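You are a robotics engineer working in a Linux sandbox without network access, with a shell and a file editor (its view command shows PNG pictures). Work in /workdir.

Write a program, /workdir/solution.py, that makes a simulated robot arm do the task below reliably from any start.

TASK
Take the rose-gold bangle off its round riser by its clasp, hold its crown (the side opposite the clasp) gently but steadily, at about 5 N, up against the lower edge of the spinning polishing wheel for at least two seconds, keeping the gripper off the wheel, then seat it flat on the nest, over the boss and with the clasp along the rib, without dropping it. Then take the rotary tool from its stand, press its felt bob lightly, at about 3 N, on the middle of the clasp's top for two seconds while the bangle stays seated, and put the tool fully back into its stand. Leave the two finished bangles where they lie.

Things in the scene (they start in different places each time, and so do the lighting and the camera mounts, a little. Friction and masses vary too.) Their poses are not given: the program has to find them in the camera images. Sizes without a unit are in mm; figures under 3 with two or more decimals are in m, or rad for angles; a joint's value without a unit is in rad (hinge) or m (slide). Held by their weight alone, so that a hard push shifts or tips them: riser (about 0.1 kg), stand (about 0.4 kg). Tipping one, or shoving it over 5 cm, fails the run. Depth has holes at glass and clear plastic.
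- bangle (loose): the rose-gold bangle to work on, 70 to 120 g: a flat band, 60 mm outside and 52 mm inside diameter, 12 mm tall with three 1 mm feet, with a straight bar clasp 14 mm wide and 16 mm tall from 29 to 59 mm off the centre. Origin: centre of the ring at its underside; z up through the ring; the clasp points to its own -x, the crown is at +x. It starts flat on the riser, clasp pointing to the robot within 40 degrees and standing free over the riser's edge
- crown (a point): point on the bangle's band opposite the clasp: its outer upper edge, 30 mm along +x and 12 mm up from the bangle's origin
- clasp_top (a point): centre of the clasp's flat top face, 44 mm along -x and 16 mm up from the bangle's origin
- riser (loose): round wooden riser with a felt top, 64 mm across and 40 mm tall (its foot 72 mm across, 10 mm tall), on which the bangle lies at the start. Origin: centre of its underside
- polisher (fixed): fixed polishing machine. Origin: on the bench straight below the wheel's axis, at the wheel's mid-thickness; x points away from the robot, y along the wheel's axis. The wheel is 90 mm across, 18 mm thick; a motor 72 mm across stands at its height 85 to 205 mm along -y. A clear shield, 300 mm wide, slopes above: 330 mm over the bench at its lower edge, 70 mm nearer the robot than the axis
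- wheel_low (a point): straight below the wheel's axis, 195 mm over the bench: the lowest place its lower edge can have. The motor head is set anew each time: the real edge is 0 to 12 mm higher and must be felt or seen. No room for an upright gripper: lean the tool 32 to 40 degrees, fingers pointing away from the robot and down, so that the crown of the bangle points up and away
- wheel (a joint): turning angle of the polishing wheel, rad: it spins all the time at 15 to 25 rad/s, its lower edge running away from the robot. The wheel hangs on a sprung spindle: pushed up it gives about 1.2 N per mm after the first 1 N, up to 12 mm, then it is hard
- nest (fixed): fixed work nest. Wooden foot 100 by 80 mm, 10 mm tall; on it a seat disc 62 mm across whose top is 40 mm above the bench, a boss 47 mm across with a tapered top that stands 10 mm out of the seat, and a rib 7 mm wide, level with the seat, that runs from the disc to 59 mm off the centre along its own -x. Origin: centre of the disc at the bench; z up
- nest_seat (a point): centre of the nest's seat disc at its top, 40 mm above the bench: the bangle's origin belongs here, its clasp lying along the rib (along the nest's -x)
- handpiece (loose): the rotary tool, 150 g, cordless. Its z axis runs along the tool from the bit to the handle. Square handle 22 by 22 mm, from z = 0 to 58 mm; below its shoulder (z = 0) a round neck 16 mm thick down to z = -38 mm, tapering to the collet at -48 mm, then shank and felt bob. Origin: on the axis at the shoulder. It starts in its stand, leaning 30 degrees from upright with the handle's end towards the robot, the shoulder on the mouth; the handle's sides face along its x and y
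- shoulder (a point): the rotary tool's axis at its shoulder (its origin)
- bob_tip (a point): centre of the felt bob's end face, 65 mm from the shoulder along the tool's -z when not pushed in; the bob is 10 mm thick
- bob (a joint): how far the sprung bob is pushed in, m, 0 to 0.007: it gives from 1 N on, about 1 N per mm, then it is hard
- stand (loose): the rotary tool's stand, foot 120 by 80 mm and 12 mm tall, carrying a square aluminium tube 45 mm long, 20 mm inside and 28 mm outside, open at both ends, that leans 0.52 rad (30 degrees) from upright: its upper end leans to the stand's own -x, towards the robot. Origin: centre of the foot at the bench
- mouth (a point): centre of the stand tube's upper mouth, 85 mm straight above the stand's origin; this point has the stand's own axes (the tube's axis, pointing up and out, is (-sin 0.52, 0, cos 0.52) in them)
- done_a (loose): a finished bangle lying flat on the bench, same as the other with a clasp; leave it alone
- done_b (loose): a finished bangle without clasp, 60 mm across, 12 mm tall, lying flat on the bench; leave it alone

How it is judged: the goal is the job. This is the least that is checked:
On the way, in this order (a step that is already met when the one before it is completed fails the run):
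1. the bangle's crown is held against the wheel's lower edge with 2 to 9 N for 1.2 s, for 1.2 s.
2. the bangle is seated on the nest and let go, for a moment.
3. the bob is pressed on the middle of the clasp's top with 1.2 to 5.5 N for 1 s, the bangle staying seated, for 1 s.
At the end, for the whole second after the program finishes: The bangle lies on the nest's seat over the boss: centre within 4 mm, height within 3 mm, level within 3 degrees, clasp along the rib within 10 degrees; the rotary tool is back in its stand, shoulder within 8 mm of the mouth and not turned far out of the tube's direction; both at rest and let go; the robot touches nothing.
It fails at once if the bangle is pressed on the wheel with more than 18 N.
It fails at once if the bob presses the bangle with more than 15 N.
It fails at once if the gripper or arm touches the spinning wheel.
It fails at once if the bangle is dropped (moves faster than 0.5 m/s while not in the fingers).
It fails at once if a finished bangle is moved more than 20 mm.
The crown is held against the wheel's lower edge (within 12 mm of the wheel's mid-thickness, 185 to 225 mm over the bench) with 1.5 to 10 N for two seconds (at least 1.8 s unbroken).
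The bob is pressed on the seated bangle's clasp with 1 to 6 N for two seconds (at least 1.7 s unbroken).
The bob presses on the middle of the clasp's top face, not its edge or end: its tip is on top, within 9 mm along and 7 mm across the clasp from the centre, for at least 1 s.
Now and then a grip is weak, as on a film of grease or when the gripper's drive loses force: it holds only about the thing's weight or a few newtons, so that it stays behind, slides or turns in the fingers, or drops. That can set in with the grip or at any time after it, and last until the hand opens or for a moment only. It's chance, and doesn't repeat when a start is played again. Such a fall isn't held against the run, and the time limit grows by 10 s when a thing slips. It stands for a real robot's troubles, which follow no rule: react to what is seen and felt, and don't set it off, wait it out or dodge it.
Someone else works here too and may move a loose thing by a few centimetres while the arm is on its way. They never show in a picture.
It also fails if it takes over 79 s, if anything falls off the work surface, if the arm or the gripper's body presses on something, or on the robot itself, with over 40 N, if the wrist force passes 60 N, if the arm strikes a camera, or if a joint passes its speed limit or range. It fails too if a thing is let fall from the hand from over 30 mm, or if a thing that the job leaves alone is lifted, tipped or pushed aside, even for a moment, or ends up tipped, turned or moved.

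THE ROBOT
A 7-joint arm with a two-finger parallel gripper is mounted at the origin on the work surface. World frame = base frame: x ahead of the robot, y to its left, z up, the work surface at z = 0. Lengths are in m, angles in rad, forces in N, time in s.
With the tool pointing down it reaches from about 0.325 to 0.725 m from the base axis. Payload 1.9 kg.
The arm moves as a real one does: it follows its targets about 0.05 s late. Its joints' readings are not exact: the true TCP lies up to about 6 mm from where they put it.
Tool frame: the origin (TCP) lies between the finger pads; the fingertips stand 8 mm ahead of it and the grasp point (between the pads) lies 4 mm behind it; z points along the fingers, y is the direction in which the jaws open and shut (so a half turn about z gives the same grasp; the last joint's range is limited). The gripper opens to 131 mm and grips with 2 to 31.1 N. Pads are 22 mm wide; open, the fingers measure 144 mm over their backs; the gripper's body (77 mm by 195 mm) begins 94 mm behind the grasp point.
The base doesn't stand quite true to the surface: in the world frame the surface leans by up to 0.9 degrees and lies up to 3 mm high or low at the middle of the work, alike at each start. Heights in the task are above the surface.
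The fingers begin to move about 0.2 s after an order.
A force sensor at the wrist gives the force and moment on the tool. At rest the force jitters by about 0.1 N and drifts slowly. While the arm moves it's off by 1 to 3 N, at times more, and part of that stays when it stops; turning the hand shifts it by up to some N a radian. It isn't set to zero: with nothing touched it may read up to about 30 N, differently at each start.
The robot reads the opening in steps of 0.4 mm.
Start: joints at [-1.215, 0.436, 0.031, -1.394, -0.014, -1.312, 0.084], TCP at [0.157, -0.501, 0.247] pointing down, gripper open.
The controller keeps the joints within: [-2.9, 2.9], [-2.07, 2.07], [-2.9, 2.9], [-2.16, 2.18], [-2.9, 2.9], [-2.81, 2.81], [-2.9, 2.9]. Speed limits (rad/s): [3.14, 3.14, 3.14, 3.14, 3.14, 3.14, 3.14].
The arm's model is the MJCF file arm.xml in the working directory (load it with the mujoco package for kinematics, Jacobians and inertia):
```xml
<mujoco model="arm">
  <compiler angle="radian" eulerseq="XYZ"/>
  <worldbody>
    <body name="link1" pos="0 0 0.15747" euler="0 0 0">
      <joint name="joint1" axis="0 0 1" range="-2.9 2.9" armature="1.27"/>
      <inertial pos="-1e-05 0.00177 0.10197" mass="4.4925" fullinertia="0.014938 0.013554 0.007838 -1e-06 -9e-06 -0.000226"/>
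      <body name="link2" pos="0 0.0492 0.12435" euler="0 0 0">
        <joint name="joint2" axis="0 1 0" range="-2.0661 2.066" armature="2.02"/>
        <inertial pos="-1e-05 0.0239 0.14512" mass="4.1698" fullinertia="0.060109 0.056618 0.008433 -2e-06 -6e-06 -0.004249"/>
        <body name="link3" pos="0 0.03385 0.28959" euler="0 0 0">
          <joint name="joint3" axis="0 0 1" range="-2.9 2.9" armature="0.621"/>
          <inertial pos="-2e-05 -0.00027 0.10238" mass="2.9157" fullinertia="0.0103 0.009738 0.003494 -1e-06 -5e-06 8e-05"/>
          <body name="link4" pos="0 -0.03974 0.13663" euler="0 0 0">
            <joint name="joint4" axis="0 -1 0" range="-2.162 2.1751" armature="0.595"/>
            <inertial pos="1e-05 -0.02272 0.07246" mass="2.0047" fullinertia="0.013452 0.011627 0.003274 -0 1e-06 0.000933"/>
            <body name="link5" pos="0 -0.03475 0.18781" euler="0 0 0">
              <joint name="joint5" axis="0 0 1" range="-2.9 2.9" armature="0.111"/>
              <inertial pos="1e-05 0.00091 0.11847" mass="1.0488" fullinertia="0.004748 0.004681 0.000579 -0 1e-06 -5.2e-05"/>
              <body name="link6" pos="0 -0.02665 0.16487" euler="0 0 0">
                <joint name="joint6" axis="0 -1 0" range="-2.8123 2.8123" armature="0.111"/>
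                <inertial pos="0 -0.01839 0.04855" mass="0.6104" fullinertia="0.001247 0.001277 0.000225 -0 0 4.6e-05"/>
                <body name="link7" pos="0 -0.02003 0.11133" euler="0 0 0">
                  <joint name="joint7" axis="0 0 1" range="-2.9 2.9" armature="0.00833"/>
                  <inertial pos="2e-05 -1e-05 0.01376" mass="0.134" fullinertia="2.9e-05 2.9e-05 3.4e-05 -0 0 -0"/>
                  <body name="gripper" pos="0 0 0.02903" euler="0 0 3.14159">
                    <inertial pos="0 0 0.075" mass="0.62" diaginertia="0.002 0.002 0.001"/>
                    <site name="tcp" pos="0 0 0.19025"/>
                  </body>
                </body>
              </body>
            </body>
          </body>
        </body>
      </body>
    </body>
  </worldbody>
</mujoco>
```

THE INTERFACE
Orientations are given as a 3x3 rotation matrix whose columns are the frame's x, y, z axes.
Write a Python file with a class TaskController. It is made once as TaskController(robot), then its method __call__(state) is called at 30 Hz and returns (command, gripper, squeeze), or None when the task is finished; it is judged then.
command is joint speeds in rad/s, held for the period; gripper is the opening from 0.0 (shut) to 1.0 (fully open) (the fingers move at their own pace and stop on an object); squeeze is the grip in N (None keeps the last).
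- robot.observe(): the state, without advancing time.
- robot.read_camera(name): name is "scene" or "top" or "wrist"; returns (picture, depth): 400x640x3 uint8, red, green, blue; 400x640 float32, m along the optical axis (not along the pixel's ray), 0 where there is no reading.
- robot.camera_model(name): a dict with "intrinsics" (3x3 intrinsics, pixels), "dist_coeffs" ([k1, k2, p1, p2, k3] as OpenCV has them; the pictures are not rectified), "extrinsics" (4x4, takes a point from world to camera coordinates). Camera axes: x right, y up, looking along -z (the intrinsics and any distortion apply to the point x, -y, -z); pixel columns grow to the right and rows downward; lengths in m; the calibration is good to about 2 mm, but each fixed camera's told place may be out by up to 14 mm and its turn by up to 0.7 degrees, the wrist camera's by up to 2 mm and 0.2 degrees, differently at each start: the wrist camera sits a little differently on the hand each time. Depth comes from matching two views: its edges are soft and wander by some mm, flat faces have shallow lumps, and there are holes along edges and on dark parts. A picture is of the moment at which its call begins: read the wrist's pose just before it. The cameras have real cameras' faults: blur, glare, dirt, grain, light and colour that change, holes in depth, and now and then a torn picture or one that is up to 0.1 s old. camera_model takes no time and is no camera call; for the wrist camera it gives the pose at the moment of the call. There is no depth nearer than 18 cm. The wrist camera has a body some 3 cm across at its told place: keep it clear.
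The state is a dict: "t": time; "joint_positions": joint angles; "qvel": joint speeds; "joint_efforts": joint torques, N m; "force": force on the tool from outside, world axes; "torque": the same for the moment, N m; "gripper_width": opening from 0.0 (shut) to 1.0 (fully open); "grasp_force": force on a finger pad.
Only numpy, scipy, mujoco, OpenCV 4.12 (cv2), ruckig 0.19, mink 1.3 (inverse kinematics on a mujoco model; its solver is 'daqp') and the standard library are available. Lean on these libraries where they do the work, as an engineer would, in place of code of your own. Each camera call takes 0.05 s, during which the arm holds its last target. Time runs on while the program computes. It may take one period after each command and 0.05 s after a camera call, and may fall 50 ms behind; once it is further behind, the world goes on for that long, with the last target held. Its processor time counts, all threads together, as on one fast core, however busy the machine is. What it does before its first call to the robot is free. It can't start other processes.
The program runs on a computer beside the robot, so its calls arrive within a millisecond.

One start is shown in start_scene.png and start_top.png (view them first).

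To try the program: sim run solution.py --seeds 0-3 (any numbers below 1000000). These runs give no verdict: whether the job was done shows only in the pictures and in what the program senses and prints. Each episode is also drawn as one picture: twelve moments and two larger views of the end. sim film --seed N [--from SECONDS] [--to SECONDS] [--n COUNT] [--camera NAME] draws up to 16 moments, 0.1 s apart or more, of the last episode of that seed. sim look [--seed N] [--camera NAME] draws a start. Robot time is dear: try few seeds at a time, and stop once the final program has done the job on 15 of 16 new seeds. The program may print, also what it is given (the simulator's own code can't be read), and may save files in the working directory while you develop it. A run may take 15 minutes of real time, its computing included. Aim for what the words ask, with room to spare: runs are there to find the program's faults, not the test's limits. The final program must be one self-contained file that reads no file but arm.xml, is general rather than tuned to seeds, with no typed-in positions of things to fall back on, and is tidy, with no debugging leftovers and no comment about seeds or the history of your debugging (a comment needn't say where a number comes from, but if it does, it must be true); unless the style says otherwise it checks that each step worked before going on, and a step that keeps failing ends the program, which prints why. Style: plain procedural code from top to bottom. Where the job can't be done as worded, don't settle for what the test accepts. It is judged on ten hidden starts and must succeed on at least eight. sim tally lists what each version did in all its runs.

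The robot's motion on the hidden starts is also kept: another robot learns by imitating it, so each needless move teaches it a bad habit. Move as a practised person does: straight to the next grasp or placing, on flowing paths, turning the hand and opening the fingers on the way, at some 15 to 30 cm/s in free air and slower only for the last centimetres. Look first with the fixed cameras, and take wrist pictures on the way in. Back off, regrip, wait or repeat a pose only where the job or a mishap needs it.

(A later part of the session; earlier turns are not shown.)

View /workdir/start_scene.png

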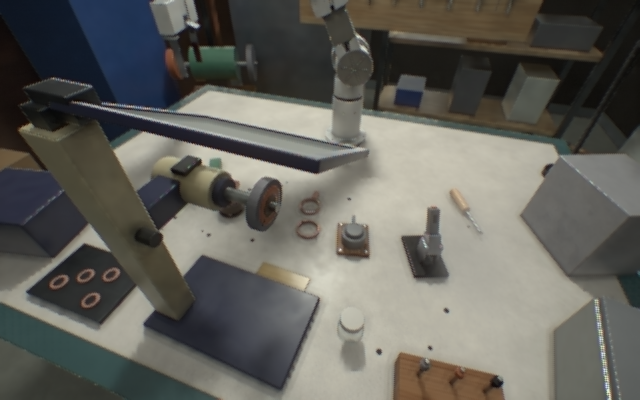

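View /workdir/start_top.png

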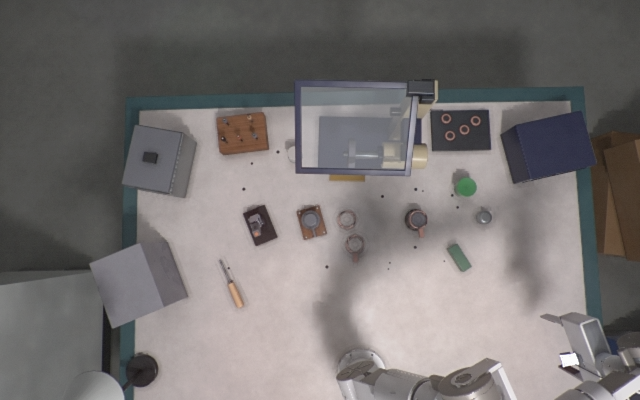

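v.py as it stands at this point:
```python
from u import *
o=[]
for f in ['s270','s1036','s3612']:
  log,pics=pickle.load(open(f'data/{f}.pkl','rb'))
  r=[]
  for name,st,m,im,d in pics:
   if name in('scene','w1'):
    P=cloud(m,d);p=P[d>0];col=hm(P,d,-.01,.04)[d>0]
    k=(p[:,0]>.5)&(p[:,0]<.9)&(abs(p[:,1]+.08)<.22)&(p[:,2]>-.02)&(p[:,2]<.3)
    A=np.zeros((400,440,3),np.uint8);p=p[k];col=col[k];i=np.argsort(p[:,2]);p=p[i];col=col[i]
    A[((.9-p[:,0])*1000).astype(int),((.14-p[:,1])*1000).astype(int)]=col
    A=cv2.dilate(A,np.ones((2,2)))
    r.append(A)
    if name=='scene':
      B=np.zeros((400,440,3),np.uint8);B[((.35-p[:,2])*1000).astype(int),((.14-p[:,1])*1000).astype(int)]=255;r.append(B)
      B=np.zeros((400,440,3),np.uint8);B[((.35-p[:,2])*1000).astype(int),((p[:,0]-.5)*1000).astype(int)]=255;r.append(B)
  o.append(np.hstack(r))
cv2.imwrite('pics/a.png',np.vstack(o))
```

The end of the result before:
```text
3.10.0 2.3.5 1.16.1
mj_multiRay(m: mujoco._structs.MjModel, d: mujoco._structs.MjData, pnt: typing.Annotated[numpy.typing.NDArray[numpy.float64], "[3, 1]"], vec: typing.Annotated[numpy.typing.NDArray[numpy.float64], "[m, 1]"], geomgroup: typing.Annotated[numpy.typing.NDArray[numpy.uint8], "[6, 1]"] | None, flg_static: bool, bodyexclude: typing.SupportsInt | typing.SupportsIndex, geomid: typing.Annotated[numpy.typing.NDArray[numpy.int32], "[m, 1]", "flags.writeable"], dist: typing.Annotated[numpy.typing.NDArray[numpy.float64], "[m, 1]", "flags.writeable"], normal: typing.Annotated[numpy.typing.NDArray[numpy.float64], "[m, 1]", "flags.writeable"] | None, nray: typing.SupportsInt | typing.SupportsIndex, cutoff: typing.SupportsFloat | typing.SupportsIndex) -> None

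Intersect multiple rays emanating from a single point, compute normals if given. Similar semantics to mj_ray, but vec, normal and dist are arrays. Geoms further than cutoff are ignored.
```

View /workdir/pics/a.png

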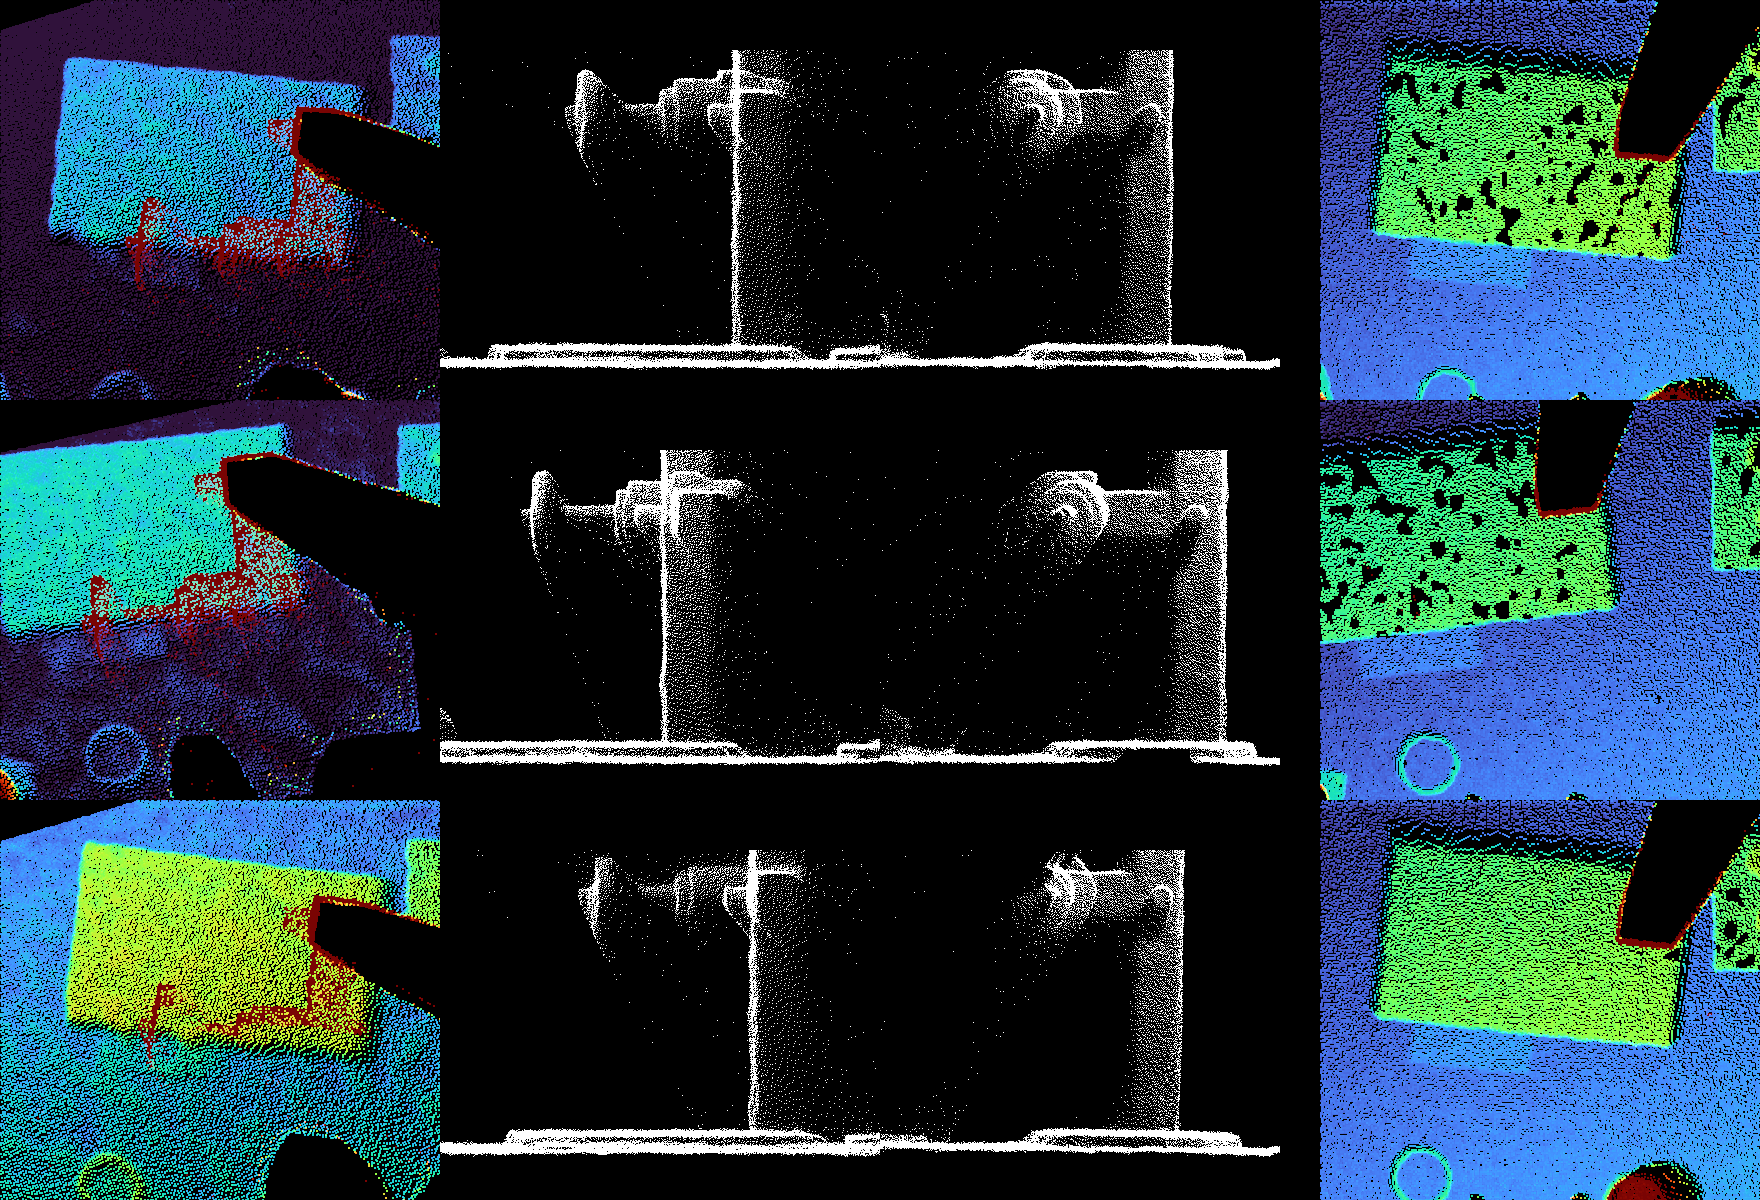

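```bash
cd /workdir; cat > per.py <<'E'
from types import SimpleNamespace

import cv2
import mujoco
import numpy as np
from scipy.spatial.transform import Rotation

cv2.setNumThreads(1)
MM = 0.001
CELL = 3 * MM
NEAR = 0.18

def frame(position=(0, 0, 0), yaw=0.0, lean=0.0, roll=0.0):
    pose = np.eye(4)
    pose[:3, :3] = Rotation.from_euler("ZYX", [yaw, -lean, roll]).as_matrix()
    pose[:3, 3] = position
    return pose

def apply(pose, points):
    return np.asarray(points) @ pose[:3, :3].T + pose[:3, 3]

def heading(pose):
    return np.arctan2(pose[1, 0], pose[0, 0])

def box(x, y, z, pose=np.eye(4)):
    spans = np.array([x, y, z]) * MM
    return mujoco.mjtGeom.mjGEOM_BOX, np.ptp(spans, axis=1) / 2, pose @ frame(spans.mean(axis=1))

def cylinder(across, z, pose=np.eye(4)):
    size = np.array([across, z[1] - z[0], 0]) * MM / 2
    return mujoco.mjtGeom.mjGEOM_CYLINDER, size, pose @ frame((0, 0, np.mean(z) * MM))

def placed(parts, pose):
    return [(kind, size, pose @ local) for kind, size, local in parts]

def cast(shape, origin, rays):
    """Multiples of the rays at which they meet the shape, negative where they miss."""
    flat = np.ascontiguousarray(rays, dtype=float).ravel()
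    count = len(flat) // 3
    reach = np.empty(count)
    mujoco.mj_multiRay(shape.model, shape.data, origin, flat, None, True, -1,
                       np.empty(count, np.int32), reach, None, count, 100.0)
    return reach.reshape(rays.shape[:-1])

def make_shape(parts):
    spec = mujoco.MjSpec()
    corners = []
    for kind, size, pose in parts:
        spec.worldbody.add_geom(type=kind, size=size, pos=pose[:3, 3],
                                quat=Rotation.from_matrix(pose[:3, :3]).as_quat(scalar_first=True))
        half = size if kind == mujoco.mjtGeom.mjGEOM_BOX else size[[0, 0, 1]]
        corners.append(apply(pose, (2 * np.array(list(np.ndindex(2, 2, 2))) - 1) * half))
    model = spec.compile()
    shape = SimpleNamespace(model=model, data=mujoco.MjData(model), corners=np.vstack(corners))
    mujoco.mj_forward(model, shape.data)
    half = int(np.linalg.norm(shape.corners[:, :2], axis=1).max() / CELL) + 4
    x, y = np.meshgrid(*[np.arange(-half, half + 1) * CELL] * 2)
    reach = cast(shape, np.array([0, 0, 20.0]), np.dstack([x, y, np.full_like(x, -20.0)]))
    shape.plan = np.where(reach > 0, 20.0 * (1 - reach), 0).astype(np.float32)
    return shape

MOUTH = frame((0, 0, 85 * MM), lean=0.52)
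ON_RISER = frame((0, 0, 40 * MM))
AXLE = frame((0, 0, 246 * MM), roll=-np.pi / 2)
bangle = [box((26, 30), (-4, 4), (1, 12), frame(yaw=a)) for a in np.arange(24) * np.pi / 12] + [box((-59, -29), (-7, 7), (0, 16))]
riser = [cylinder(72, (0, 10)), cylinder(64, (0, 40))]
nest = [box((-50, 50), (-40, 40), (0, 10)), cylinder(62, (0, 40)), cylinder(47, (40, 46)), cylinder(43, (40, 50)), box((-59, 0), (-3.5, 3.5), (10, 40))]
tool = [box((-11, 11), (-11, 11), (0, 58)), cylinder(16, (-38, 0)), cylinder(11, (-48, -38)), cylinder(3, (-57, -48)), cylinder(10, (-65, -57))]
stand = [box((-60, 60), (-40, 40), (0, 12))] + [box((10, 14), (-14, 14), (-45, 0), MOUTH @ frame(yaw=k * np.pi / 2)) for k in range(4)] + [box((-4, 27), (14, 19), (12, 70)), box((-4, 27), (-19, -14), (12, 70))]
head = [cylinder(90, (-9, 9), AXLE), cylinder(16, (-85, 0), AXLE), cylinder(72, (-205, -85), AXLE)]
plate = [box((-10, 170), (-210, 90), (0, 16))]
S = SimpleNamespace(bangle=make_shape(bangle), loaded_riser=make_shape(riser + placed(bangle, ON_RISER)), nest=make_shape(nest),
    stand=make_shape(stand), tool=make_shape(tool), loaded_stand=make_shape(stand + placed(tool, MOUTH)), head=make_shape(head), plate=make_shape(plate))

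RAYS = {}
def make_view(name, model, picture, depth):
    K = model["intrinsics"]
    if np.any(model["dist_coeffs"]):
        maps = cv2.initUndistortRectifyMap(K, np.asarray(model["dist_coeffs"]), None, K, depth.shape[::-1], cv2.CV_32FC1)
        picture = cv2.remap(picture, *maps, cv2.INTER_LINEAR)
        depth = cv2.remap(depth, *maps, cv2.INTER_NEAREST)
    u, v = np.meshgrid(np.arange(depth.shape[1]), np.arange(depth.shape[0]))
    if name not in RAYS:
        RAYS[name] = np.dstack([(u - K[0, 2]) / K[0, 0], (v - K[1, 2]) / K[1, 1], np.ones(u.shape)]).astype(np.float32)
    pose = np.linalg.inv(model["extrinsics"]) @ np.diag([1.0, -1, -1, 1])
    view = SimpleNamespace(picture=picture, depth=depth, K=K, rays=RAYS[name], pose=pose)
    view.bench = find_bench(view)
    return view

def find_bench(view):
    depth = view.depth[::6, ::6]
    points = apply(view.pose, (view.rays[::6, ::6] * depth[..., None])[depth > 0])
    points = points[(abs(points[:, 2]) < 0.035) & (points[:, 0] > 0.1) & (np.hypot(*points.T[:2]) < 0.75)]
    terms = np.c_[points[:, :2], np.ones(len(points))]
    plane = np.array([0, 0, np.median(points[:, 2])])
    for tolerance in (0.008, 0.005, 0.004, 0.003):
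        on = abs(points[:, 2] - terms @ plane) < tolerance
        plane = np.linalg.lstsq(terms[on], points[on, 2], rcond=None)[0]
    return frame((0, 0, plane[2]), lean=plane[0], roll=plane[1])

def search(view, shape, centre, radius, yaws, count=1):
    """Best matches of the shape's plan in the height map."""
    half = len(shape.plan) // 2
    side = 2 * (int(radius / CELL) + half) + 1
    corner = np.asarray(centre[:2]) - side // 2 * CELL
    cloud = cv2.transform(view.rays * view.depth[..., None], (np.linalg.inv(view.bench) @ view.pose)[:3].astype(np.float32))
    cells = (cloud[..., :2] - corner.astype(np.float32)) / CELL + 0.5
    keep = cv2.inRange(cells, (0, 0), (side - 0.01, side - 0.01)).astype(bool) & (view.depth > 0) & (cloud[..., 2] < shape.plan.max() + 0.04)
    cells = cells[keep].astype(int)
    height = np.full(side * side, -1, np.float32)
    np.maximum.at(height, cells[:, 1] * side + cells[:, 0], cloud[..., 2][keep])
    height = height.reshape(side, side)
    height = np.where(height > -1, height, cv2.dilate(height, np.ones((2, 2))))
    seen = (height > -1).astype(np.float32)
    soft = lambda h: np.log1p(np.maximum(h, 0) / 0.02).astype(np.float32)
    height = soft(height)
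    layers = cv2.merge([seen * height ** 2, seen * height, seen])
    plan = soft(shape.plan)
    weight = cv2.dilate((plan > 0).astype(np.float32), np.ones((7, 7)))
    weight /= weight.sum()
    unseen = 0.5 * (weight * plan ** 2).sum() - 0.5 * (weight * plan).sum() ** 2
    kernel = cv2.merge([weight, -2 * weight * plan, weight * (plan ** 2 - unseen)])
    costs = np.array([cv2.matchTemplate(layers, cv2.warpAffine(kernel, cv2.getRotationMatrix2D((half, half), -np.degrees(yaw), 1), plan.shape), cv2.TM_CCORR) for yaw in yaws]) + unseen
    found = []
    for _ in range(count):
        k, row, col = np.unravel_index(costs.argmin(), costs.shape)
        found.append((view.bench @ frame((*(corner + (np.array([col, row]) + half) * CELL), 0), yaws[k]), costs[k, row, col]))
        costs[:, max(row - 12, 0):row + 13, max(col - 12, 0):col + 13] = np.inf
    return found

def project(view, points):
    local = apply(np.linalg.inv(view.pose), points)
    return (local / np.maximum(local[:, 2:], 0.02)) @ view.K[:2].T

DBG = {}
def refine(view, shape, pose, free=(0, 1, 2, 5), blurs=(2.5, 2.5, 2.5, 1.2, 1.2, 1.2, 1.2), noise=1.0 * MM, blur0=1.0):
    pixels = project(view, apply(pose, shape.corners))
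    low = np.maximum(pixels.min(axis=0) - 9, 0).astype(int)
    high = np.minimum(pixels.max(axis=0) + 9, view.depth.shape[::-1]).astype(int)
    if np.any(high - low < 20):
        return pose, 0.0
    step = 1 + int(np.sqrt(np.prod(high - low)) / 130)
    window = np.s_[low[1]:high[1]:step, low[0]:high[0]:step]
    rays, depth = view.rays[window], view.depth[window]
    valid = (depth > 0).astype(np.float32)
    smooth = lambda image, sigma: cv2.GaussianBlur(image, (0, 0), sigma)
    behind = cv2.dilate(smooth(depth, 0.8) / np.maximum(smooth(valid, 0.8), 1e-3), np.ones((7, 7)))
    focal = view.K[0, 0] / step
    free = list(free)
    for sigma in blurs:
        seen_from = np.linalg.inv(pose) @ view.pose
        reach = cast(shape, seen_from[:3, 3].copy(), rays @ seen_from[:3, :3].T).astype(np.float32)
        hit = reach > 0
        cover = smooth(hit.astype(np.float32), np.hypot(sigma, blur0 / step))
        drawn = smooth(np.where(hit, reach, behind), blur0 / step)
        share = np.maximum(smooth(valid, sigma), 1e-3)
        error = smooth(valid * (depth - drawn), sigma) / share
        drawn = smooth(drawn, sigma)
        use = (cover > 0.03) & (valid > 0)
        if use.sum() < 60:
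            return pose, 0.0
        dv, du = (g[use] for g in np.gradient(drawn))
        front = (smooth(np.where(hit, reach, 0), np.hypot(sigma, blur0 / step))[use] / cover[use])
        ray = rays[use]
        pull = np.c_[-du, -dv, du * ray[:, 0] + dv * ray[:, 1]] * (focal / front)[:, None]
        pull[:, 2] += cover[use]
        pull = pull @ seen_from[:3, :3].T
        arm = apply(seen_from, ray * front[:, None])
        spread = noise + 0.6 * np.hypot(du, dv)
        jacobian = np.c_[pull, np.cross(arm, pull)][:, free] / spread[:, None]
        misfit = error[use] / spread
        weight = 1 / (1 + (misfit / (1.2 * sigma)) ** 2) ** 1.5
        twist = np.zeros(6)
        twist[free] = np.linalg.solve(jacobian.T * weight @ jacobian + np.diag([1e5] * 3 + [1e2] * 3)[np.ix_(free, free)], jacobian.T @ (weight * misfit))
        change = frame(twist[:3])
        change[:3, :3] = Rotation.from_rotvec(twist[3:]).as_matrix()
        pose = pose @ change
    m = np.zeros(depth.shape); m[use] = misfit; DBG.update(m=m, window=window, hit=hit, twist=twist)
    return pose, float(np.mean(abs(misfit) < 2))

def show(p): return '[%6.1f %6.1f %6.1f | %5.1f %5.1f %5.1f]' % (*(p[:3, 3] * 1000), *(Rotation.from_matrix(p[:3, :3]).as_euler('ZYX', degrees=True) * [1, -1, 1]))
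def dbg(view):
    w = DBG['window']; im = (255 * (view.picture[w][..., ::-1] / 255.) ** .6).astype(np.uint8); f = 260 / max(im.shape[:2])
    a = cv2.resize(im, None, fx=f, fy=f, interpolation=cv2.INTER_CUBIC)
    h = cv2.resize(DBG['hit'].astype(np.float32), a.shape[1::-1]) > .5
    cv2.drawContours(a, cv2.findContours(h.astype(np.uint8), cv2.RETR_LIST, cv2.CHAIN_APPROX_NONE)[0], -1, (0, 255, 0))
    b = cv2.resize(cv2.applyColorMap(np.clip(128 + DBG['m'] * 32, 0, 255).astype(np.uint8), cv2.COLORMAP_JET), a.shape[1::-1], interpolation=0)
    o = np.zeros((520, 260, 3), np.uint8); o[:a.shape[0], :a.shape[1]] = a; o[260:260 + a.shape[0], :a.shape[1]] = b
    return o
E
cat > v.py <<'E'
from per import *
import pickle,time
Y=np.radians(np.arange(-80,81,10))
for i in range(6):
    g=pickle.load(open(f'data/g{i}.pkl','rb'))
    for cam,names in (('top',['loaded_riser','nest','loaded_stand']),('scene',['nest','loaded_stand','plate','head'])):
        v=make_view(cam,*g[cam][0])
        for n in names:
            t=time.time();f=search(v,getattr(S,n),(.55,0),.5,Y if n not in('plate','head') else Y[5:12],2);t=time.time()-t
            print(cam,n,round(t,2),*[(show(p),round(float(c),3),round(refine(v,getattr(S,n),p,noise=(.003 if cam=='top' else .002),blur0=1.5)[1],2)) for p,c in f])
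    print()
rows=[]
for f in ['s270','s1036','s3612']:
  log,pics=pickle.load(open(f'data/{f}.pkl','rb'));r=[]
  for name,st,m,im,d in pics:
    if name in('scene','top','moving'):continue
    t=time.time();v=make_view('wrist',m,im,d);t1=time.time()
    n,c={'b':('loaded_riser',(.47,-.18)),'n':('nest',(.48,.18)),'t':('loaded_stand',(.51,.33)),'w':('plate',(.67,0))}[name[0]]
    p,c=search(v,getattr(S,n),c,.06,Y[3:14])[0];t2=time.time();p0=p
    if name[0]=='b':p=p@ON_RISER;n='bangle'
    p,s=refine(v,getattr(S,n),p);t3=time.time()
    print(name,show(p0),round(float(c),3),show(p),round(s,2),np.round([t1-t,t2-t1,t3-t2],3),(DBG['twist']*1000).round(1))
    if name not in('b16','n20','w2','n14'):r.append(dbg(v))
  rows.append(np.hstack(r))
cv2.imwrite('pics/a.png',np.vstack(rows))
E
OMP_NUM_THREADS=1 python v.py
```

View /workdir/pics/a.png

```text
top loaded_riser 0.31 ('[ 607.0 -357.0    3.8 |  80.0  -0.4   0.1]', 0.123, 0.89) ('[ 490.0 -210.0    3.3 |   0.0  -0.2  -0.3]', 0.128, 0.99)
top nest 0.31 ('[ 502.0  165.0    1.1 |  10.0  -0.2  -0.3]', 0.04, 0.99) ('[ 607.0 -357.0    3.8 |  80.0  -0.4   0.1]', 0.075, 0.85)
top loaded_stand 0.36 ('[ 532.0  339.0    0.0 |  20.0  -0.3  -0.2]', 0.082, 1.0) ('[ 502.0  165.0    1.1 |   0.0  -0.2  -0.3]', 0.125, 0.86)
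scene nest 0.33 ('[ 484.0  168.0  -10.6 |  10.0  -0.5   0.3]', 0.062, 0.89) ('[ 121.0    6.0   -7.8 |  20.0  -0.4   0.4]', 0.09, 0.35)
scene loaded_stand 0.36 ('[ 124.0    6.0   -7.8 |   0.0  -0.5   0.2]', 0.132, 0.38) ('[ 943.0  -12.0  -15.3 | -70.0  -0.4  -0.4]', 0.136, 0.72)
scene plate 0.14 ('[ 958.0 -198.0  -16.0 |   0.0  -0.5   0.2]', 0.02, 0.07) ('[ 958.0 -237.0  -16.1 |   0.0  -0.5   0.2]', 0.02, 0.07)
scene head 0.12 ('[ 250.0 -363.0  -10.2 | -30.0  -0.5  -0.1]', 0.765, 0.26) ('[ 985.0  -57.0  -15.8 |   0.0  -0.5   0.2]', 0.768, 0.05)

top loaded_riser 0.31 ('[ 451.0 -147.0  -12.1 |   0.0  -0.6   0.2]', 0.111, 0.98) ('[ 727.0  255.0  -13.4 |  20.0  -0.5   0.4]', 0.113, 0.46)
top nest 0.32 ('[ 487.0  177.0  -11.4 | -10.0  -0.6   0.1]', 0.039, 1.0) ('[ 448.0 -150.0  -12.0 | -10.0  -0.6   0.1]', 0.07, 0.91)
top loaded_stand 0.36 ('[ 493.0  348.0  -10.9 |  30.0  -0.4   0.4]', 0.1, 1.0) ('[  73.0  216.0   -7.3 |  50.0  -0.2   0.5]', 0.119, 0.9)
scene nest 0.33 ('[ 499.0  153.0   -8.6 | -10.0  -0.4  -0.2]', 0.058, 0.97) ('[ 451.0 -486.0   -7.2 |  30.0  -0.4   0.1]', 0.09, 0.26)
scene loaded_stand 0.37 ('[ 493.0  153.0   -8.6 | -10.0  -0.4  -0.2]', 0.129, 0.53) ('[ 376.0  339.0   -8.1 |  10.0  -0.4  -0.0]', 0.133, 0.37)
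scene plate 0.13 ('[ 874.0  132.0  -11.3 |  10.0  -0.4  -0.0]', 0.021, 0.0) ('[ 865.0  171.0  -11.3 |  10.0  -0.4  -0.0]', 0.021, 0.0)
scene head 0.11 ('[ 208.0 -327.0   -5.7 |  -0.0  -0.4  -0.1]', 0.775, 0.18) ('[  91.0  171.0   -5.7 |  10.0  -0.4  -0.0]', 0.779, 0.31)

top loaded_riser 0.32 ('[ 463.0 -204.0    4.3 |  10.0  -0.7  -0.7]', 0.088, 1.0) ('[ 484.0  171.0   -0.9 |   0.0  -0.6  -0.8]', 0.112, 0.96)
top nest 0.34 ('[ 481.0  171.0   -0.9 |   0.0  -0.6  -0.8]', 0.04, 1.0) ('[ 463.0 -204.0    4.3 |  10.0  -0.7  -0.7]', 0.074, 0.92)
top loaded_stand 0.39 ('[ 513.9  348.0   -3.6 |  20.0  -0.8  -0.5]', 0.092, 1.0) ('[ 478.0  174.0   -0.9 |   0.0  -0.6  -0.8]', 0.13, 0.86)
scene nest 0.35 ('[ 484.0  180.0   -7.4 | -10.0  -0.2  -0.7]', 0.057, 0.92) ('[ 505.0 -144.0   -3.8 | -20.0  -0.1  -0.7]', 0.089, 0.32)
scene loaded_stand 0.37 ('[ 193.0  -90.0   -2.7 | -50.0   0.3  -0.7]', 0.136, 0.28) ('[ 352.0 -216.0   -2.1 | -60.0   0.4  -0.6]', 0.137, 0.35)
scene plate 0.13 ('[ 667.0   -6.0   -6.3 |   0.0  -0.3  -0.7]', 0.017, 0.9) ('[ 967.0 -252.0   -5.2 |   0.0  -0.3  -0.7]', 0.02, 0.09)
scene head 0.11 ('[ 994.0 -102.0   -7.0 |   0.0  -0.3  -0.7]', 0.769, 0.06) ('[ 994.0  -63.0   -7.5 |   0.0  -0.3  -0.7]', 0.783, 0.09)

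top loaded_riser 0.32 ('[ 502.0 -177.0   -0.6 |  20.0  -0.7  -0.0]', 0.103, 1.0) ('[ 598.0 -351.0   -0.8 |  70.0  -0.5   0.5]', 0.119, 0.86)
top nest 0.33 ('[ 460.0  180.0   -1.8 |  10.0  -0.6  -0.1]', 0.052, 0.99) ('[ 499.0 -180.0   -0.6 |  20.0  -0.7  -0.0]', 0.07, 0.91)
top loaded_stand 0.38 ('[ 520.0  333.0   -3.1 |  10.0  -0.6  -0.1]', 0.086, 0.99) ('[ 721.0  132.0   -4.3 |  60.0  -0.5   0.4]', 0.133, 0.73)
scene nest 0.33 ('[ 438.9  174.0    6.2 |  10.0  -0.9   0.2]', 0.066, 0.89) ('[ 519.9 -195.0    4.5 | -70.0  -0.4  -0.9]', 0.093, 0.29)
scene loaded_stand 0.37 ('[ 432.9  171.0    6.3 |  20.0  -0.9   0.4]', 0.132, 0.51) ('[ 519.9 -180.0    4.5 | -70.0  -0.4  -0.9]', 0.135, 0.26)
scene plate 0.13 ('[ 957.9 -240.0   -2.7 |   0.0  -0.9   0.1]', 0.021, 0.1) ('[ 957.9 -201.0   -2.6 |   0.0  -0.9   0.1]', 0.021, 0.1)
scene head 0.11 ('[ 262.0 -384.0    8.5 | -30.0  -0.8  -0.4]', 0.782, 0.2) ('[ 223.0 -366.0    9.2 | -20.0  -0.9  -0.3]', 0.783, 0.2)

top loaded_riser 0.31 ('[ 445.0 -165.0  -10.0 |   0.0  -0.6  -0.4]', 0.1, 1.0) ('[ 493.0  192.0  -12.8 | -30.0  -0.4  -0.6]', 0.12, 0.91)
top nest 0.34 ('[ 490.0  192.0  -12.8 |  10.0  -0.7  -0.3]', 0.046, 1.0) ('[ 445.0 -162.0  -10.0 |   0.0  -0.6  -0.4]', 0.056, 0.95)
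top loaded_stand 0.39 ('[ 525.9  327.0  -14.0 |  30.0  -0.7  -0.0]', 0.103, 1.0) ('[ 714.9  138.0  -14.9 |  80.0  -0.5   0.6]', 0.132, 0.74)
scene nest 0.35 ('[ 489.9  189.0    8.6 |  20.0  -1.0  -0.1]', 0.055, 0.95) ('[ 169.0   24.0   14.7 |  80.0  -0.6   0.8]', 0.092, 0.27)
scene loaded_stand 0.38 ('[ 387.9  330.0    9.1 |   0.0  -0.9  -0.4]', 0.12, 0.4) ('[ 480.9  183.0    8.8 |  20.0  -1.0  -0.1]', 0.13, 0.55)
scene plate 0.14 ('[ 960.9 -300.0    5.1 |   0.0  -0.9  -0.4]', 0.021, 0.31) ('[ 960.9 -261.0    4.8 |   0.0  -0.9  -0.4]', 0.021, 0.33)
scene head 0.11 ('[ 987.9 -189.0    3.8 |   0.0  -0.9  -0.4]', 0.773, 0.0) ('[ 987.9 -150.0    3.5 |   0.0  -0.9  -0.4]', 0.782, 0.0)

top loaded_riser 0.32 ('[ 454.0 -198.0   -6.9 | -20.0  -0.3  -0.5]', 0.101, 1.0) ('[ 757.0  219.0  -12.2 |  50.0  -0.6   0.1]', 0.11, 0.44)
top nest 0.33 ('[ 505.0  186.0   -9.8 | -10.0  -0.4  -0.5]', 0.04, 1.0) ('[ 451.0 -198.0   -6.8 | -20.0  -0.3  -0.5]', 0.063, 0.95)
top loaded_stand 0.36 ('[ 511.0  354.0  -10.9 |  30.0  -0.6  -0.1]', 0.079, 1.0) ('[ 655.0  219.0  -11.3 | -70.0   0.2  -0.6]', 0.131, 0.87)
scene nest 0.31 ('[ 510.9  183.0    4.0 |  -0.0  -0.8  -0.7]', 0.052, 0.97) ('[ 556.0  -90.0    6.9 |  40.0  -1.1  -0.1]', 0.089, 0.3)
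scene loaded_stand 0.37 ('[ 397.0   21.0    7.6 | -60.0   0.3  -1.0]', 0.131, 0.36) ('[ 184.0  105.0    9.3 |  20.0  -1.0  -0.4]', 0.132, 0.3)
scene plate 0.13 ('[ 693.9   27.0    3.6 |  -0.0  -0.8  -0.7]', 0.019, 0.89) ('[ 970.0 -234.0    3.3 |  -0.0  -0.8  -0.7]', 0.02, 0.11)
scene head 0.11 ('[ 996.9 -123.0    1.5 |  -0.0  -0.8  -0.7]', 0.767, 0.09) ('[ 283.0 -402.0   14.6 | -30.0  -0.3  -1.0]', 0.778, 0.2)

b16 [ 479.0 -210.0    0.5 | -10.0  -0.5  -0.4] 0.087 [ 483.6 -209.1   43.0 |  -9.0  -0.5  -0.4] 0.88 [0.013 0.021 0.01 ] [-0.  -0.  -0.2  0.   0.  -0.2]
b11 [ 479.0 -210.0    0.5 | -10.0  -0.5  -0.4] 0.121 [ 483.0 -209.3   40.9 |  -8.6  -0.5  -0.4] 0.97 [0.002 0.022 0.012] [-0.  0. -0.  0.  0.  0.]
b8 [ 482.0 -210.0    0.4 | -10.0  -0.5  -0.4] 0.2 [ 482.8 -209.8   40.6 |  -9.8  -0.5  -0.4] 0.98 [0.002 0.023 0.014] [-0.  -0.  -0.   0.   0.  -0.8]
w1 [ 679.0    6.0   -3.8 | -10.0  -0.5  -0.7] 0.029 [ 668.7   -2.1   -3.7 |  -5.1  -0.6  -0.6] 0.91 [0.002 0.063 0.009] [-0.  -0.2 -0.   0.   0.   0.4]
w2 [ 676.0    0.0   -3.8 | -10.0  -0.5  -0.8] 0.03 [ 668.7   -2.6   -3.7 |  -5.3  -0.6  -0.7] 0.9 [0.001 0.058 0.009] [-0.1 -0.4 -0.   0.   0.   0.9]
n14 [ 482.9  165.0   -2.5 |  20.0  -0.8  -0.1] 0.04 [ 486.6  164.9   -2.7 |  17.0  -0.8  -0.2] 0.89 [0.002 0.02  0.011] [ 0.1 -0.  -0.   0.   0.  -0.2]
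n8 [ 485.9  162.0   -2.5 |  30.0  -0.8  -0.0] 0.101 [ 486.9  164.5   -2.8 |  23.5  -0.8  -0.1] 0.83 [0.002 0.022 0.016] [  0.    0.    0.    0.    0.  -14.2]
n20 [ 483.0  165.0   -2.5 |  20.0  -0.8  -0.1] 0.036 [ 486.6  164.9   -2.6 |  17.0  -0.8  -0.2] 0.9 [0.002 0.021 0.008] [ 0.1 -0.  -0.   0.   0.  -0.5]
t21 [ 509.9  336.0   -4.8 |  20.0  -0.8  -0.4] 0.142 [ 508.6  334.8   -4.8 |  25.3  -0.9  -0.3] 0.94 [0.001 0.022 0.009] [ 0.   0.  -0.   0.   0.   0.9]
t16 [ 512.9  345.0   -4.9 |   0.0  -0.7  -0.6] 0.317 [ 509.8  340.0   -5.1 |   5.9  -0.7  -0.6] 0.5 [0.002 0.021 0.013] [-0.3 -0.4  0.   0.   0.  16.1]
tu [ 506.9  336.0   -4.3 |  30.0  -0.9  -0.0] 0.21 [ 508.7  336.3   -4.6 |  25.9  -0.9  -0.1] 0.97 [0.001 0.021 0.011] [ 0.   0.   0.   0.   0.  -0.9]
b16 [ 458.0 -156.0   -0.8 |   0.0  -0.7  -0.2] 0.102 [ 460.0 -155.3   41.7 |  -3.7  -0.6  -0.2] 0.9 [0.002 0.02  0.012] [-0.1 -0.1 -0.3  0.   0.  -2.4]
b11 [ 458.0 -156.0   -0.6 |  -0.0  -0.6  -0.2] 0.134 [ 459.6 -155.8   40.3 |  -3.9  -0.6  -0.2] 0.93 [0.002 0.021 0.012] [-0.1 -0.1 -0.2  0.   0.  -2.5]
b8 [ 458.0 -156.0   -0.5 |   0.0  -0.6  -0.2] 0.152 [ 459.1 -156.0   39.9 |  -4.2  -0.6  -0.2] 0.94 [0.002 0.02  0.014] [-0.1 -0.1 -0.   0.   0.  -1.1]
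w1 [ 675.9   51.0   -5.2 |  10.0  -0.8  -0.4] 0.027 [ 677.1   54.5   -5.2 |   6.8  -0.8  -0.4] 0.91 [0.001 0.063 0.009] [ 0.   0.4  0.   0.   0.  -0.8]
w2 [ 675.9   48.0   -5.1 |  10.0  -0.8  -0.5] 0.029 [ 676.9   53.0   -5.3 |   6.6  -0.8  -0.5] 0.9 [0.001 0.058 0.008] [-0.   0.1 -0.   0.   0.  -0.1]
n14 [ 491.9  162.0   -3.8 | -10.0  -0.7  -0.4] 0.039 [ 494.2  161.1   -3.7 | -11.4  -0.7  -0.4] 0.9 [0.002 0.022 0.012] [-0.   0.  -0.   0.   0.   0.1]
n8 [ 491.9  162.0   -3.5 | -10.0  -0.7  -0.4] 0.083 [ 494.3  160.8   -3.4 | -11.4  -0.7  -0.4] 0.9 [0.002 0.022 0.016] [ 0.  -0.  -0.   0.   0.  -0.3]
n20 [ 491.9  162.0   -4.0 | -10.0  -0.7  -0.4] 0.038 [ 492.9  161.2   -3.9 | -10.7  -0.7  -0.5] 0.89 [0.001 0.021 0.009] [ 0.1 -0.  -0.   0.   0.  -1.4]
t21 [ 494.9  327.0   -5.9 |  40.0  -1.0  -0.0] 0.128 [ 494.4  325.8   -6.0 |  35.4  -1.0  -0.1] 0.95 [0.001 0.023 0.011] [ 0.  -0.  -0.   0.   0.   0.3]
t16 [ 494.9  324.0   -5.6 |  40.0  -1.0  -0.0] 0.201 [ 494.6  325.4   -5.7 |  35.2  -1.0  -0.1] 0.92 [0.001 0.024 0.014] [-0.   0.   0.   0.   0.  -0.2]
tu [ 491.9  324.0   -5.4 |  40.0  -0.9   0.2] 0.184 [ 494.7  327.2   -5.4 |  35.1  -0.9   0.1] 0.97 [0.001 0.024 0.013] [ 0.   0.   0.   0.   0.  -0.5]
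b16 [ 494.0 -174.0    0.8 |  20.0  -0.6   0.2] 0.094 [ 496.7 -175.1   43.3 |  15.7  -0.6   0.1] 0.86 [0.003 0.021 0.01 ] [-0.  -0.  -0.2  0.   0.  -1.7]
b11 [ 494.0 -174.0    0.8 |  20.0  -0.6   0.2] 0.137 [ 496.3 -175.3   41.3 |  16.1  -0.6   0.1] 0.97 [0.002 0.022 0.011] [-0.   0.  -0.1  0.   0.  -2.2]
b8 [ 497.0 -177.0    0.8 | -40.0  -0.4  -0.4] 0.173 [ 496.3 -175.4   41.5 | -38.2  -0.4  -0.4] 0.82 [0.002 0.021 0.013] [-0.   0.   0.   0.   0.   1.1]
w1 [ 691.0    0.0   -3.1 | -10.0  -0.6  -0.5] 0.028 [ 683.3   -3.9   -3.3 |  -5.8  -0.6  -0.5] 0.91 [0.001 0.062 0.008] [-0.  -0.1  0.   0.   0.   0.5]
w2 [ 690.9    0.0   -3.3 | -10.0  -0.6  -0.7] 0.027 [ 683.9   -4.3   -3.5 |  -6.0  -0.6  -0.6] 0.91 [0.001 0.062 0.008] [-0.1 -0.4 -0.   0.   0.   0.5]
n14 [ 447.0  180.0   -1.6 |  10.0  -0.8  -0.0] 0.039 [ 448.3  180.3   -1.9 |  13.4  -0.8  -0.0] 0.9 [0.002 0.023 0.012] [ 0.   0.  -0.   0.   0.   0.3]
n8 [ 449.9  180.0   -1.6 |  50.0  -0.6   0.5] 0.117 [ 448.6  179.8   -2.0 |  48.2  -0.7   0.5] 0.75 [0.002 0.023 0.017] [-0.  -0.   0.   0.   0.  -2.7]
n20 [ 446.9  180.0   -1.6 |  10.0  -0.9  -0.1] 0.037 [ 448.0  180.8   -2.0 |  13.3  -0.9  -0.0] 0.89 [0.002 0.022 0.01 ] [ 0.  -0.  -0.   0.   0.  -0.1]
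t21 [ 500.9  330.0   -4.0 |  20.0  -0.9  -0.3] 0.119 [ 501.3  330.4   -4.1 |  19.2  -0.9  -0.3] 0.92 [0.001 0.024 0.01 ] [-0.  -0.  -0.   0.   0.   0.8]
t16 [ 497.9  336.0   -3.9 |   0.0  -0.8  -0.5] 0.237 [ 501.0  331.4   -4.1 |  12.0  -0.9  -0.4] 0.72 [0.001 0.024 0.014] [ 0.  -0.4  0.   0.   0.  26. ]
tu [ 500.9  330.0   -3.5 |  20.0  -0.9   0.0] 0.2 [ 501.7  331.6   -3.9 |  18.6  -0.9   0.0] 0.97 [0.001 0.024 0.012] [-0.   0.   0.   0.   0.  -0.1]
```

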